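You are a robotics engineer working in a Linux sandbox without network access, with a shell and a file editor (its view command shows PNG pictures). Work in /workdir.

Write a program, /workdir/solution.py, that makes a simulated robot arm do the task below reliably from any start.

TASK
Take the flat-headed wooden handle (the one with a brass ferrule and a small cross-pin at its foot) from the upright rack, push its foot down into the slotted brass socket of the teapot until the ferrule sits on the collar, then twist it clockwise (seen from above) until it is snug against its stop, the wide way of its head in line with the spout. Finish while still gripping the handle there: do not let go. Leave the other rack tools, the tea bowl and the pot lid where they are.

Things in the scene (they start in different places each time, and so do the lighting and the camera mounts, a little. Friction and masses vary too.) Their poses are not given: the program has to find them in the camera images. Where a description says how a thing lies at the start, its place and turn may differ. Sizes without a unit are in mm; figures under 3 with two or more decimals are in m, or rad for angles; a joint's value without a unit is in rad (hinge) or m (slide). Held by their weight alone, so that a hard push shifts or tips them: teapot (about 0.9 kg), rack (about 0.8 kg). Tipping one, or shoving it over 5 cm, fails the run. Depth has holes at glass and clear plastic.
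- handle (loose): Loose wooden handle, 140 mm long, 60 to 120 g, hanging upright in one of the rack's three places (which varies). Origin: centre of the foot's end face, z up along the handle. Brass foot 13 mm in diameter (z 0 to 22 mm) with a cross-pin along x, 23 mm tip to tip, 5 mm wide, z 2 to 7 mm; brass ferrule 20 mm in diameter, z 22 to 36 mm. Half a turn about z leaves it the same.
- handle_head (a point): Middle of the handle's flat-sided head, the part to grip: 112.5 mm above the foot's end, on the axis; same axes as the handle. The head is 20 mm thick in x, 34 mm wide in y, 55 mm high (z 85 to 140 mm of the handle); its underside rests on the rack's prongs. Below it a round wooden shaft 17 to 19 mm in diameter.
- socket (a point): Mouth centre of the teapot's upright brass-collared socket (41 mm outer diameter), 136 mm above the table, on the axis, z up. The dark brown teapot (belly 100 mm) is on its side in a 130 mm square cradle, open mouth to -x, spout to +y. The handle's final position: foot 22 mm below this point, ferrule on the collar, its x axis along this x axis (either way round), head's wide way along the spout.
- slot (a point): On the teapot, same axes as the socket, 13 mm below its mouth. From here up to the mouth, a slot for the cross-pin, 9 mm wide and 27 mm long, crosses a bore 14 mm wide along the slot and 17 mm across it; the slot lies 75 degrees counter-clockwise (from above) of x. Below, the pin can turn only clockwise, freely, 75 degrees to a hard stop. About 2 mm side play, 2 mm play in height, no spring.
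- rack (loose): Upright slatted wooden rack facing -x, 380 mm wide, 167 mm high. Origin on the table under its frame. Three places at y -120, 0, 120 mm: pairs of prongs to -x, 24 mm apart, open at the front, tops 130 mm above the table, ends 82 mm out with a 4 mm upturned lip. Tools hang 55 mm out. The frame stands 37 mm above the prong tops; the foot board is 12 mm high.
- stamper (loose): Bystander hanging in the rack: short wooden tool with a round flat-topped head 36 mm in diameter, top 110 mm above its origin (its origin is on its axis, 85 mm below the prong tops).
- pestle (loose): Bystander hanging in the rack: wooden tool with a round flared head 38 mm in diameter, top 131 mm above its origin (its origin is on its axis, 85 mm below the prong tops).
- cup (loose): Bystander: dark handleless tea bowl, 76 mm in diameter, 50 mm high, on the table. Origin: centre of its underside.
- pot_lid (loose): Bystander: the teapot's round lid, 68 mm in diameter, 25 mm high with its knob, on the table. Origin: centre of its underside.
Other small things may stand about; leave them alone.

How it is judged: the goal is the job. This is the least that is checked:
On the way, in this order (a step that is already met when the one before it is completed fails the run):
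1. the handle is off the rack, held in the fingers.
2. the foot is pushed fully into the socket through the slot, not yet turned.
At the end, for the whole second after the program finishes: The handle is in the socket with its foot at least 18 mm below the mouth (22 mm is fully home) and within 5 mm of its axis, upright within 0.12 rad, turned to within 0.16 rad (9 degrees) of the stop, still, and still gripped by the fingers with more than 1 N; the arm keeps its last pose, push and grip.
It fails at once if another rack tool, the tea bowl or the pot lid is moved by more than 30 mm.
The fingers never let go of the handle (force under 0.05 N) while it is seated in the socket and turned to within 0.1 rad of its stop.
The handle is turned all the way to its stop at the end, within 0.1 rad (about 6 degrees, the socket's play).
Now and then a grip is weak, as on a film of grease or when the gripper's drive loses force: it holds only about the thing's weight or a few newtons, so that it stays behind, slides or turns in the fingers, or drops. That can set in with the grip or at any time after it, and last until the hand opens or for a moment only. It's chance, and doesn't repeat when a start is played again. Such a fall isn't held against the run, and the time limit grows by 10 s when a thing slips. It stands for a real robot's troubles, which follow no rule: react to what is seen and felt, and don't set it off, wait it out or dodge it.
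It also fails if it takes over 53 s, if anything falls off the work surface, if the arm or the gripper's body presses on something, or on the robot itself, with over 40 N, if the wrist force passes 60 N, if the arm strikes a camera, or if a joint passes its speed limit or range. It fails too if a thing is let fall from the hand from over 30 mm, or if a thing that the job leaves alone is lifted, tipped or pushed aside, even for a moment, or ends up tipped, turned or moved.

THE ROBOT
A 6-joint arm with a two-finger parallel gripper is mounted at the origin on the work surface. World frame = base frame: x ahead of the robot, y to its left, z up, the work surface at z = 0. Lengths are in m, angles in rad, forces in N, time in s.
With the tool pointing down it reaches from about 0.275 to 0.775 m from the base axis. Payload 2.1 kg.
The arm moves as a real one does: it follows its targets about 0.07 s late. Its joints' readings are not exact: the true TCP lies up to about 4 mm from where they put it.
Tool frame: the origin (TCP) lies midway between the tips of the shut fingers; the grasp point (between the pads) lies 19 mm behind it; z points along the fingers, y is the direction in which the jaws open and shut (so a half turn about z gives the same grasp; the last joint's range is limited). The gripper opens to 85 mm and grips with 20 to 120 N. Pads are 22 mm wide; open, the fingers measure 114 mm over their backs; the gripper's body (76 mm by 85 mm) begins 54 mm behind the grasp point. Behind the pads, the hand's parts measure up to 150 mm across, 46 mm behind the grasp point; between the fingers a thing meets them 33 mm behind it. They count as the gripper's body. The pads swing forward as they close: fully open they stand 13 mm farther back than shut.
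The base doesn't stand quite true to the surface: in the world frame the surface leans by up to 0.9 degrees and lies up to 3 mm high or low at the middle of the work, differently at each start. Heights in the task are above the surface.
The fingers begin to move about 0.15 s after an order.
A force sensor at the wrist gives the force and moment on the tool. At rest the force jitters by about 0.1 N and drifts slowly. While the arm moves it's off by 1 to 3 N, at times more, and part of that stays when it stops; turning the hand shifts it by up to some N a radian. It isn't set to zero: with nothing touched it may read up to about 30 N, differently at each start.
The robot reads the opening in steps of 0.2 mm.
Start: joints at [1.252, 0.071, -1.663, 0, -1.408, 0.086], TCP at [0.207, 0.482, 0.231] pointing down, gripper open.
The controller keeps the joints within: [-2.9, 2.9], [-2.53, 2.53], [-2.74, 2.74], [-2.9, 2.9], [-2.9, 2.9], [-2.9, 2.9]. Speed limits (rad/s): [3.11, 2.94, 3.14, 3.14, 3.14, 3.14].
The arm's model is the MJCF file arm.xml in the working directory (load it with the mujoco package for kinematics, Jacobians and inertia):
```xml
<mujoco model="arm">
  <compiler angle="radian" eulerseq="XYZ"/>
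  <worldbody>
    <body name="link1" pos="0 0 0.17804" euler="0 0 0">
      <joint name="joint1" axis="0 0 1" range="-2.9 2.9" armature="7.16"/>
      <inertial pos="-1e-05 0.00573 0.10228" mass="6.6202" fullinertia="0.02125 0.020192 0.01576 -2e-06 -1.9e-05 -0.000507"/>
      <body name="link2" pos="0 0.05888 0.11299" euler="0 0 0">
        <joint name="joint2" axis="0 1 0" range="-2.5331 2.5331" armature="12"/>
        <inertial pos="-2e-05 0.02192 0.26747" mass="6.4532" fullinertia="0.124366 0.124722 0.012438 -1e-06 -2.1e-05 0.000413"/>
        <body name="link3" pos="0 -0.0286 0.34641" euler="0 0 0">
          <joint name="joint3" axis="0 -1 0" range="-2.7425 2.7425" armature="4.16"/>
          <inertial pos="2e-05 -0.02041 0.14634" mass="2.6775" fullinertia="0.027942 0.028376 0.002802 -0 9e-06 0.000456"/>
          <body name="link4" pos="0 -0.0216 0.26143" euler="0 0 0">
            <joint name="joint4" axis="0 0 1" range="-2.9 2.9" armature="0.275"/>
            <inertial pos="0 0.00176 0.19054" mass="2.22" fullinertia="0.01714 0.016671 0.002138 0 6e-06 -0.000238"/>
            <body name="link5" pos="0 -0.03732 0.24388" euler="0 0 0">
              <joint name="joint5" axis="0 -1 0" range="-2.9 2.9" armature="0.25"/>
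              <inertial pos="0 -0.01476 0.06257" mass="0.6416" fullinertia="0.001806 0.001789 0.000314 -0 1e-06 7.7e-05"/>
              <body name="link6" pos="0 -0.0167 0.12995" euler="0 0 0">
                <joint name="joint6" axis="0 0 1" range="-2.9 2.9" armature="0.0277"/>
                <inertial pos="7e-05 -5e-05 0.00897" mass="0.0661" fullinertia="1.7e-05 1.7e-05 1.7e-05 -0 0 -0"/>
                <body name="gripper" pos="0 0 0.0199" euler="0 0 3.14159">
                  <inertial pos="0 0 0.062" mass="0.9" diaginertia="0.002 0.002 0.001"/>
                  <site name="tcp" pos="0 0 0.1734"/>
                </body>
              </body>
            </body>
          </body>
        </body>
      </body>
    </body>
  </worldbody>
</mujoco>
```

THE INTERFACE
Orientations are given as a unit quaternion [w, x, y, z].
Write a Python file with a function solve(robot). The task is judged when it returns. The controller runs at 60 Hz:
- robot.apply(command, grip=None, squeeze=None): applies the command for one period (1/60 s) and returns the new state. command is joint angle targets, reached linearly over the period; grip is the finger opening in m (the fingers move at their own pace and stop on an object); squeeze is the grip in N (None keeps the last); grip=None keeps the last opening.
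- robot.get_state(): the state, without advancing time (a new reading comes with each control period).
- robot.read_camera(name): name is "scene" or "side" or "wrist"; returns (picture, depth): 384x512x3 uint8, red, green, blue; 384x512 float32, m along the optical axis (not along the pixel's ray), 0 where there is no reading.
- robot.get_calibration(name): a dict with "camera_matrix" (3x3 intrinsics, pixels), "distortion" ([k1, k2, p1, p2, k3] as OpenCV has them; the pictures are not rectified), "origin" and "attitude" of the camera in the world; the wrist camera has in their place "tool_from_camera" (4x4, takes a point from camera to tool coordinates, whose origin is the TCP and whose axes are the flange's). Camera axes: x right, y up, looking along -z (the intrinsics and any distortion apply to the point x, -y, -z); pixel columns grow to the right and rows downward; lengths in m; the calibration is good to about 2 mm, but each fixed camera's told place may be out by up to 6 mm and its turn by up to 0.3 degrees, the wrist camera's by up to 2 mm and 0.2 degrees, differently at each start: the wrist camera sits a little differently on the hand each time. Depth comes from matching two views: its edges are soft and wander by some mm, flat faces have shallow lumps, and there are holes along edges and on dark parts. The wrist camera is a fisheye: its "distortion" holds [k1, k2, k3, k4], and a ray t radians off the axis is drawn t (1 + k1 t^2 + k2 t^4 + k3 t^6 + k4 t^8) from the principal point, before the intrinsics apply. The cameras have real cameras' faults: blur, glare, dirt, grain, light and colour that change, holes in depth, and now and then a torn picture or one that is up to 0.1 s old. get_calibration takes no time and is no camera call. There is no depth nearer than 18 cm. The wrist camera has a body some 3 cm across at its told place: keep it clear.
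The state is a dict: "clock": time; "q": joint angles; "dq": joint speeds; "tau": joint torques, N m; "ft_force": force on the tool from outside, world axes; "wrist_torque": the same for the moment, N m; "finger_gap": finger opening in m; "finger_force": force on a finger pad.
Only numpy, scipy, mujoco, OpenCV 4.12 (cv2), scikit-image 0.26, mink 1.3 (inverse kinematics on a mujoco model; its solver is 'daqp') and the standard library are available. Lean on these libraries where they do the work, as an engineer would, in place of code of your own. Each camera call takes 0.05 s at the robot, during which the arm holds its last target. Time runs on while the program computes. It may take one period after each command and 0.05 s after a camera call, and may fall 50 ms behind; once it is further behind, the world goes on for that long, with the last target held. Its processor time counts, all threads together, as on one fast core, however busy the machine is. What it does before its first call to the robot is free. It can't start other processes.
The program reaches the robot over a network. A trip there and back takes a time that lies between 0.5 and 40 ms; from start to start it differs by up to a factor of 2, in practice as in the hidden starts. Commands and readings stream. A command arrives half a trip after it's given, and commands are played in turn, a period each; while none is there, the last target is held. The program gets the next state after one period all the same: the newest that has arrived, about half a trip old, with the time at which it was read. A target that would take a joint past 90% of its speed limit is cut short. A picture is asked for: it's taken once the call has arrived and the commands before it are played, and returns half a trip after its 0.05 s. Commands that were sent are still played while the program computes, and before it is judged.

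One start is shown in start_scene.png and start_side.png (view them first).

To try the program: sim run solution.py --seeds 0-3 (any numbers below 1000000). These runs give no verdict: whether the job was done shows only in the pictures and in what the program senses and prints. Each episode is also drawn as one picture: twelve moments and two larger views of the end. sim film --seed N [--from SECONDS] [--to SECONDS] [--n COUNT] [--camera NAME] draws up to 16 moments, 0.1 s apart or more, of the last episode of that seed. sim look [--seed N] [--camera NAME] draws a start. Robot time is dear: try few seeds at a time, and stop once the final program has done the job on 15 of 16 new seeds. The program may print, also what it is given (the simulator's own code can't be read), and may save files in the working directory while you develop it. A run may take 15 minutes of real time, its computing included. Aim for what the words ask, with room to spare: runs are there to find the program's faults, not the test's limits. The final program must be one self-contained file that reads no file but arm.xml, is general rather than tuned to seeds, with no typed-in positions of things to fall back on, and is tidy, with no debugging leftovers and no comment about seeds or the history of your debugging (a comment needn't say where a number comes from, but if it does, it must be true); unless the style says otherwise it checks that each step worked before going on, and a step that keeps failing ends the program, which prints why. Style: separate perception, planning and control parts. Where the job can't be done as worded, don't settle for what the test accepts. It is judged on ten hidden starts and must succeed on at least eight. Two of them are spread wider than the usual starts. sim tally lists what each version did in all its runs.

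```bash
cd /workdir; ls -la; sim --help; nproc; python -V
```

View /workdir/start_scene.png

View /workdir/start_side.png

```text
total 520
drwxr-xr-x  3 agent agent   4096 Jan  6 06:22 .
drwxr-xr-x 23 root  root    4096 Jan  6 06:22 ..
-rw-r--r--  1 agent agent   2074 Jan  1  1970 arm.xml
drwxr-xr-x  2 agent agent   4096 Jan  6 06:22 pics
-rw-r--r--  1 agent agent 246317 Jan  1  1970 start_scene.png
-rw-r--r--  1 agent agent 265698 Jan  1  1970 start_side.png
usage: sim [-h] {run,look,film,tally} ...

positional arguments:
  {run,look,film,tally}

options:
  -h, --help            show this help message and exit
4
Python 3.13.15
```

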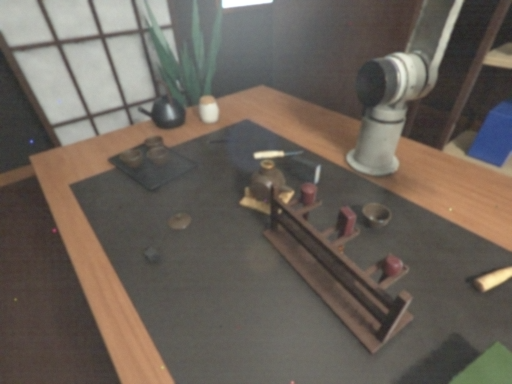

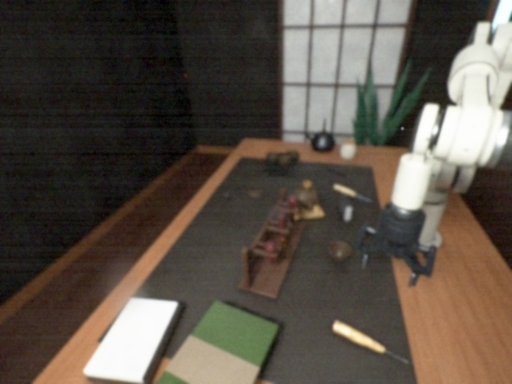

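```bash
cd /workdir; sim run --help; sim look --help; sim film --help; ls pics; cat > cap.py <<'E'
import numpy as np, pickle, time
def solve(robot):
    d={}
    s=robot.get_state(); print(s)
    for n in ["scene","side","wrist"]:
        d[n]=(robot.read_camera(n),robot.get_calibration(n)); print(d[n][1])
    d['s']=s
    pickle.dump(d,open(f'data/start_{time.time():.2f}.pkl','wb'))
E
mkdir -p data; sim run cap.py --seeds 0-3; ls data pics
```

```text
usage: sim run [-h] [--seeds SEEDS] [--film] program

positional arguments:
  program

options:
  -h, --help     show this help message and exit
  --seeds SEEDS
  --film
usage: sim look [-h] [--seed SEED] [--camera CAMERA]

options:
  -h, --help       show this help message and exit
  --seed SEED
  --camera CAMERA
usage: sim film [-h] [--seed SEED] [--from START] [--to STOP] [--n N]
                [--camera CAMERA]

options:
  -h, --help       show this help message and exit
  --seed SEED
  --from START
  --to STOP
  --n N
  --camera CAMERA
seed 0: ran (1.46 s)
  peaks (forces smoothed over 0.04 s; joint_speed as a share of its limit): {'wrist_N': 0.02, 'joint_speed': 0.0}
  printed:
    {'clock': 0.0, 'q': array([ 1.25149212e+00,  7.06236799e-02, -1.66373085e+00,  7.29527333e-05,
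           -1.40770602e+00,  8.64775812e-02]), 'dq': array([ 0.00074148, -0.00082031, -0.00168522, -0.00064761, -0.00132156,
           -0.00018969]), 'tau': array([-1.21350929e-02, -2.80496129e+01,  2.13508291e+01, -8.16807184e-01,
           -1.26277332e-02,  1.20900665e-02]), 'ft_force': array([  8.00926284,  15.66247668, -26.25178646]), 'wrist_torque': array([ 0.37253167, -0.47116515, -0.16683812]), 'finger_force': 0.0, 'finger_gap': 0.085408}
    {'camera_matrix': array([[280.256,   0.   , 260.108],
           [  0.   , 280.256, 199.564],
           [  0.   ,   0.   ,   1.   ]]), 'distortion': array([0., 0., 0., 0., 0.]), 'origin': array([0.87779948, 0.3955109 , 0.61597025]), 'attitude': array([0.29591678, 0.13254993, 0.3673671 , 0.87172541])}
    {'camera_matrix': array([[277.78133333,   0.        , 269.644     ],
           [  0.        , 277.78133333, 194.46533333],
           [  0.        ,   0.        ,   1.        ]]), 'distortion': array([0., 0., 0., 0., 0.]), 'origin': array([0.36443583, 0.94306209, 0.69011119]), 'attitude': array([-0.09633381, -0.04627854,  0.49652353,  0.86141887])}
    {'camera_matrix': array([[239.92  ,   0.    , 257.996 ],
           [  0.    , 239.968 , 200.8664],
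           [  0.    ,   0.    ,   1.    ]]), 'distortion': array([-2.25e-02,  9.90e-04, -1.69e-03, -3.00e-05]), 'tool_from_camera': array([[-1.00448410e-04,  9.50695266e-01,  3.10126588e-01,
             7.99889723e-02],
           [ 9.99999871e-01, -5.90098182e-05,  5.04789843e-04,
             1.12568009e-02],
           [ 4.98201828e-04,  3.10126599e-01, -9.50695137e-01,
            -1.42539377e-01],
           [ 0.00000000e+00,  0.00000000e+00,  0.00000000e+00,
             1.00000000e+00]])}
seed 1: ran (1.46 s)
  peaks (forces smoothed over 0.04 s; joint_speed as a share of its limit): {'wrist_N': 0.03, 'joint_speed': 0.0}
  printed:
    {'clock': 0.0, 'q': array([ 1.25150791e+00,  7.09508561e-02, -1.66333463e+00,  6.50521935e-05,
           -1.40770741e+00,  8.65052026e-02]), 'dq': array([-0.00041545,  0.00020252, -0.00085263,  0.00012782,  0.00056758,
            0.0008131 ]), 'tau': array([ -0.27947195, -23.97191577,  24.03567358,  -0.83360612,
             0.05020151,   0.02798703]), 'ft_force': array([  2.40662989, -14.73993554,  -6.76420966]), 'wrist_torque': array([-0.15622033,  0.06354464, -0.18548261]), 'finger_force': 0.0, 'finger_gap': 0.085408}
    {'camera_matrix': array([[280.256,   0.   , 260.108],
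           [  0.   , 280.256, 199.564],
           [  0.   ,   0.   ,   1.   ]]), 'distortion': array([0., 0., 0., 0., 0.]), 'origin': array([0.88749106, 0.37969199, 0.56701027]), 'attitude': array([0.31260258, 0.14522154, 0.37569317, 0.86025867])}
    {'camera_matrix': array([[277.78133333,   0.        , 269.644     ],
           [  0.        , 277.78133333, 194.46533333],
           [  0.        ,   0.        ,   1.        ]]), 'distortion': array([0., 0., 0., 0., 0.]), 'origin': array([0.37245295, 0.96368995, 0.6951639 ]), 'attitude': array([-0.0798977 , -0.04964037,  0.49539369,  0.86356081])}
    {'camera_matrix': array([[239.92  ,   0.    , 257.996 ],
           [  0.    , 239.968 , 200.8664],
           [  0.    ,   0.    ,   1.    ]]), 'distortion': array([-2.25e-02,  9.90e-04, -1.69e-03, -3.00e-05]), 'tool_from_camera': array([[-1.00448410e-04,  9.50695266e-01,  3.10126588e-01,
             7.99890379e-02],
           [ 9.99999871e-01, -5.90098182e-05,  5.04789843e-04,
             1.12567111e-02],
           [ 4.98201828e-04,  3.10126599e-01, -9.50695137e-01,
            -1.42540232e-01],
           [ 0.00000000e+00,  0.00000000e+00,  0.00000000e+00,
             1.00000000e+00]])}
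seed 2: ran (1.46 s)
  peaks (forces smoothed over 0.04 s; joint_speed as a share of its limit): {'wrist_N': 0.02, 'joint_speed': 0.0}
  printed:
    {'clock': 0.0, 'q': array([ 1.25151508e+00,  7.06325664e-02, -1.66373811e+00,  7.16329843e-05,
           -1.40771381e+00,  8.65134415e-02]), 'dq': array([-0.00027332, -0.00069547,  0.00085251,  0.00045284,  0.00046341,
           -0.00079652]), 'tau': array([ 5.68054388e-02, -2.82111607e+01,  2.13322548e+01, -8.12185760e-01,
           -1.66112410e-02, -2.16240051e-02]), 'ft_force': array([ -0.59642984,  -5.77432966, -22.47759421]), 'wrist_torque': array([ 0.21219494,  0.29823257, -0.08139253]), 'finger_force': 0.0, 'finger_gap': 0.085408}
    {'camera_matrix': array([[280.256,   0.   , 260.108],
           [  0.   , 280.256, 199.564],
           [  0.   ,   0.   ,   1.   ]]), 'distortion': array([0., 0., 0., 0., 0.]), 'origin': array([0.8953623 , 0.40057308, 0.60035658]), 'attitude': array([0.3036277 , 0.12540579, 0.38066255, 0.86439553])}
    {'camera_matrix': array([[277.78133333,   0.        , 269.644     ],
           [  0.        , 277.78133333, 194.46533333],
           [  0.        ,   0.        ,   1.        ]]), 'distortion': array([0., 0., 0., 0., 0.]), 'origin': array([0.35820484, 0.95955878, 0.72460838]), 'attitude': array([-0.09452873, -0.05423194,  0.4883645 ,  0.8658079 ])}
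    {'camera_matrix': array([[239.92  ,   0.    , 257.996 ],
           [  0.    , 239.968 , 200.8664],
           [  0.    ,   0.    ,   1.    ]]), 'distortion': array([-2.25e-02,  9.90e-04, -1.69e-03, -3.00e-05]), 'tool_from_camera': array([[-1.00448410e-04,  9.50695266e-01,  3.10126588e-01,
             7.99880612e-02],
           [ 9.99999871e-01, -5.90098182e-05,  5.04789843e-04,
             1.12560356e-02],
           [ 4.98201828e-04,  3.10126599e-01, -9.50695137e-01,
            -1.42541008e-01],
           [ 0.00000000e+00,  0.00000000e+00,  0.00000000e+00,
             1.00000000e+00]])}
seed 3: ran (1.46 s)
  peaks (forces smoothed over 0.04 s; joint_speed as a share of its limit): {'wrist_N': 0.02, 'joint_speed': 0.0}
  printed:
    {'clock': 0.0, 'q': array([ 1.25149873e+00,  7.09550741e-02, -1.66374859e+00,  6.75466300e-05,
           -1.40768895e+00,  8.64994361e-02]), 'dq': array([-5.62145770e-04,  8.21867399e-04, -1.50263133e-04,  7.73735813e-04,
           -4.84816526e-05, -5.09408010e-04]), 'tau': array([ 3.47767397e-01, -2.44802818e+01,  2.13334745e+01, -7.48328596e-01,
            1.44169871e-03, -4.18893082e-03]), 'ft_force': array([ 7.33453598, -0.14156706,  0.46604446]), 'wrist_torque': array([-0.00322154, -0.0951431 , -0.0469737 ]), 'finger_force': 0.0, 'finger_gap': 0.085408}
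    {'camera_matrix': array([[280.256,   0.   , 260.108],
           [  0.   , 280.256, 199.564],
           [  0.   ,   0.   ,   1.   ]]), 'distortion': array([0., 0., 0., 0., 0.]), 'origin': array([0.88725237, 0.38877034, 0.60135183]), 'attitude': array([0.30900138, 0.12430238, 0.37296987, 0.86600262])}
    {'camera_matrix': array([[277.78133333,   0.        , 269.644     ],
           [  0.        , 277.78133333, 194.46533333],
           [  0.        ,   0.        ,   1.        ]]), 'distortion': array([0., 0., 0., 0., 0.]), 'origin': array([0.33369211, 0.96971238, 0.67871654]), 'attitude': array([-0.08703622, -0.05584572,  0.51068849,  0.853524  ])}
    {'camera_matrix': array([[239.92  ,   0.    , 257.996 ],
           [  0.    , 239.968 , 200.8664],
           [  0.    ,   0.    ,   1.    ]]), 'distortion': array([-2.25e-02,  9.90e-04, -1.69e-03, -3.00e-05]), 'tool_from_camera': array([[-1.00448410e-04,  9.50695266e-01,  3.10126588e-01,
             7.99886753e-02],
           [ 9.99999871e-01, -5.90098182e-05,  5.04789843e-04,
             1.12565427e-02],
           [ 4.98201828e-04,  3.10126599e-01, -9.50695137e-01,
            -1.42539960e-01],
           [ 0.00000000e+00,  0.00000000e+00,  0.00000000e+00,
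             1.00000000e+00]])}
4 run
data:
start_1799216596.71.pkl
start_1799216597.51.pkl
start_1799216597.74.pkl
start_1799216597.76.pkl

pics:
```

```bash
cd /workdir; cat > v0.py <<'E'
import pickle,glob,cv2,numpy as np
from scipy.spatial.transform import Rotation as Ro
rows=[];tops=[]
for f in sorted(glob.glob('data/start*')):
    d=pickle.load(open(f,'rb'))
    rows.append(np.hstack([d[n][0][0][...,::-1] for n in ['scene','side','wrist']]))
    t=[]
    for n in ['scene','side']:
        (im,dep),c=d[n]; K=c['camera_matrix']
        v,u=np.mgrid[:384,:512]
        p=np.stack([(u-K[0,2])/K[0,0],-(v-K[1,2])/K[1,1],-np.ones_like(u)],-1)*dep[...,None]
        P=p@Ro.from_quat(c['attitude'],scalar_first=True).as_matrix().T+c['origin']
        ok=dep>0;P=P[ok]
        o=np.argsort(P[:,2]);P=P[o]
        img=np.zeros((600,450,3),np.uint8)
        col=cv2.applyColorMap(np.clip((P[:,2]+.02)/.22*255,0,255).astype(np.uint8)[:,None],cv2.COLORMAP_TURBO)[:,0]
        for q,cc in zip(P,col):
            if q[2]<.25: cv2.circle(img,(int(q[0]*500),int((.6-q[1])*500)),1,cc.tolist(),-1)
        t.append(img)
    tops.append(np.vstack(t))
cv2.imwrite('a.png',np.vstack(rows));cv2.imwrite('b.png',np.hstack(tops))
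E
python v0.py; ls -R . | head -40
```

View /workdir/a.png

View /workdir/b.png

```text
.:
a.png
arm.xml
b.png
cap.py
data
pics
start_scene.png
start_side.png
v0.py

./data:
start_1799216596.71.pkl
start_1799216597.51.pkl
start_1799216597.74.pkl
start_1799216597.76.pkl

./pics:
```

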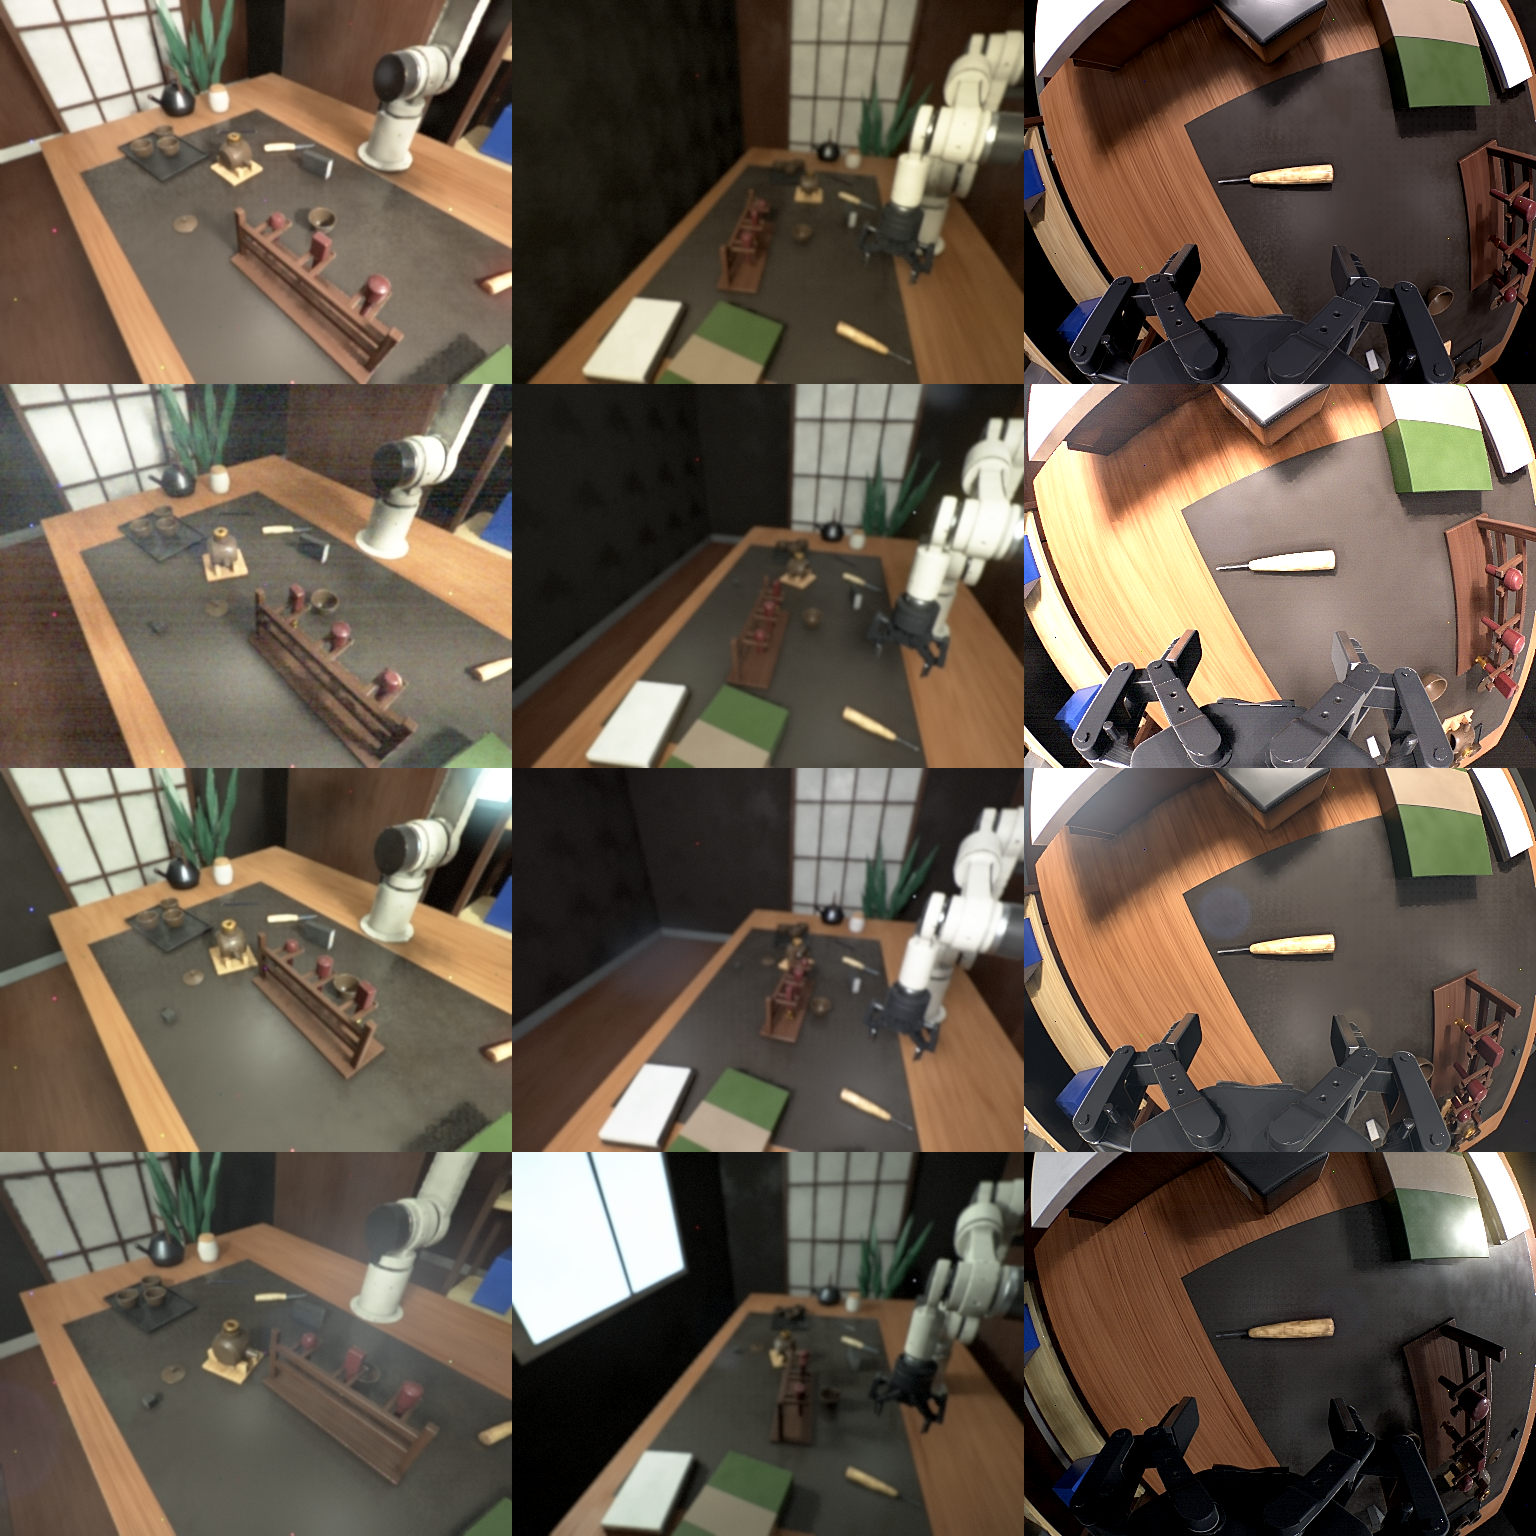

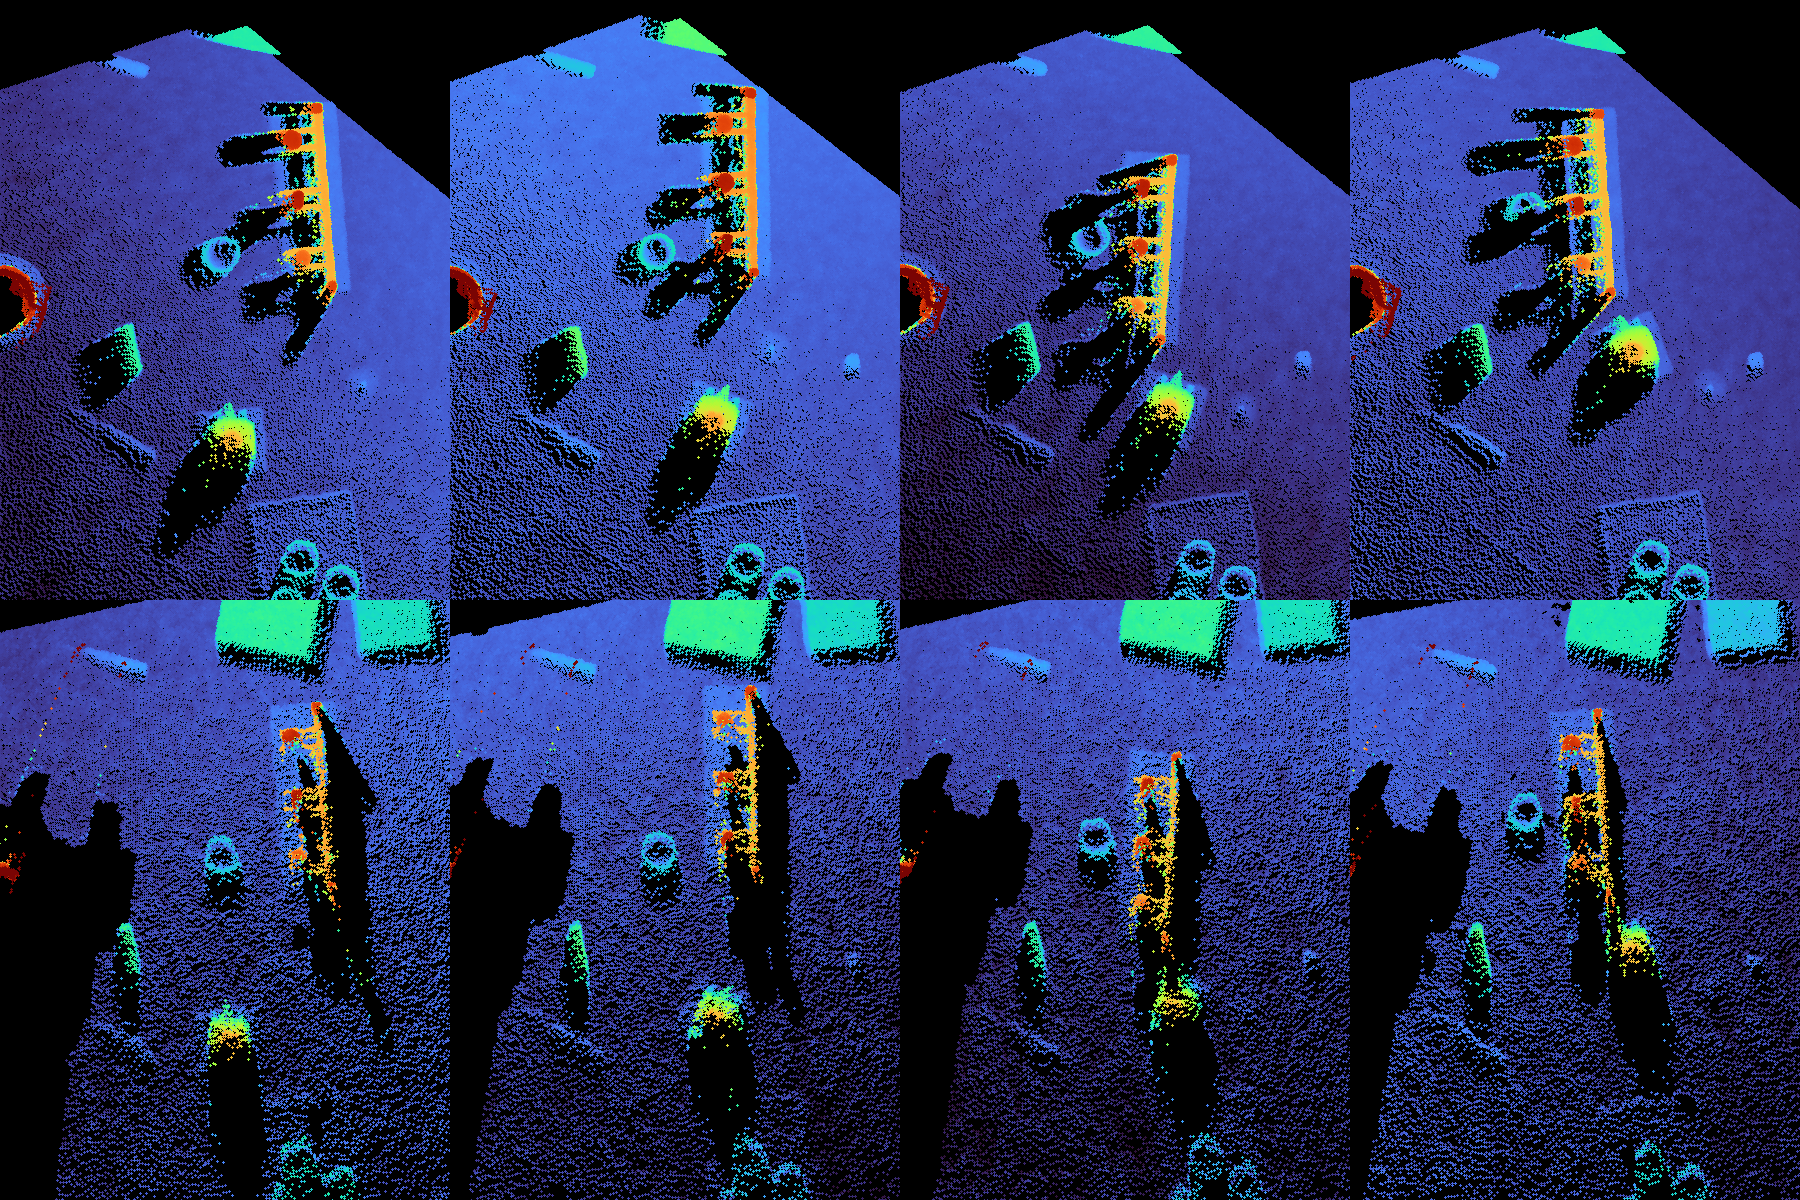

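```bash
cd /workdir; cat > v1.py <<'E'
import pickle,glob,cv2,numpy as np
from scipy.spatial.transform import Rotation as Ro
for f in sorted(glob.glob('data/start*')):
    d=pickle.load(open(f,'rb'))
    for n in ['scene','side']:
        (im,dep),c=d[n]; K=c['camera_matrix']
        v,u=np.mgrid[:384,:512]
        p=np.stack([(u-K[0,2])/K[0,0],-(v-K[1,2])/K[1,1],-np.ones_like(u)],-1)*dep[...,None]
        P=p@Ro.from_quat(c['attitude'],scalar_first=True).as_matrix().T+c['origin']
        P=P[dep>0]; P=P[(np.hypot(P[:,0],P[:,1])<.8)&(P[:,0]>.2)&(abs(P[:,1])<.5)]
        T=P[abs(P[:,2])<.03]
        for th in (.015,.008,.004,.004):
            A=np.c_[T[:,:2]-[.5,0],np.ones(len(T))]; w=np.linalg.lstsq(A,T[:,2],rcond=None)[0]; T=T[abs(A@w-T[:,2])<th]
        print(n,w.round(4))
        h=P[:,2]-np.c_[P[:,:2]-[.5,0],np.ones(len(P))]@w
        if n=='scene':
            print(np.histogram(h[P[:,1]>0],np.arange(.1,.2,.005))[0])
E
python v1.py; python -c "
import mink,inspect;print(inspect.signature(mink.solve_ik));print(inspect.signature(mink.FrameTask))"; which sim; 
```

```text
scene [ 0.0165  0.0022 -0.0032]
[  87  118  156  243  397 1052  854  130  126  144  174  113  138  169
  245   86  100    8    0]
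side [ 0.0179 -0.001   0.001 ]
scene [-0.0048  0.0115  0.0051]
[  98  111  140  226  360  925 1064  128  139  165  260  119  110  156
  149   89   67   10    0]
side [-0.0036  0.0103 -0.0016]
scene [ 0.0028  0.0149 -0.006 ]
[ 40  71  93 139 255 609 361  76  73  72  67  78  82 110  93  51  79  25
   0]
side [ 0.0072  0.0114 -0.0038]
scene [-0.012   0.0015 -0.0036]
[ 77 138 153 285 454 966 554 128 126 143 165 102 135 127 141  98  78   3
   0]
side [-0.0154 -0.0025 -0.0019]
(configuration: mink.configuration.Configuration, tasks: Sequence[mink.tasks.task.BaseTask], dt: float, solver: str, damping: float = 1e-12, safety_break: bool = False, limits: Optional[Sequence[mink.limits.limit.Limit]] = None, constraints: Optional[Sequence[mink.tasks.task.Task]] = None, **kwargs) -> numpy.ndarray
(frame_name: 'str | int', frame_type: 'str', position_cost: 'npt.ArrayLike', orientation_cost: 'npt.ArrayLike', gain: 'float' = 1.0, lm_damping: 'float' = 0.0)
/bin/sim
```

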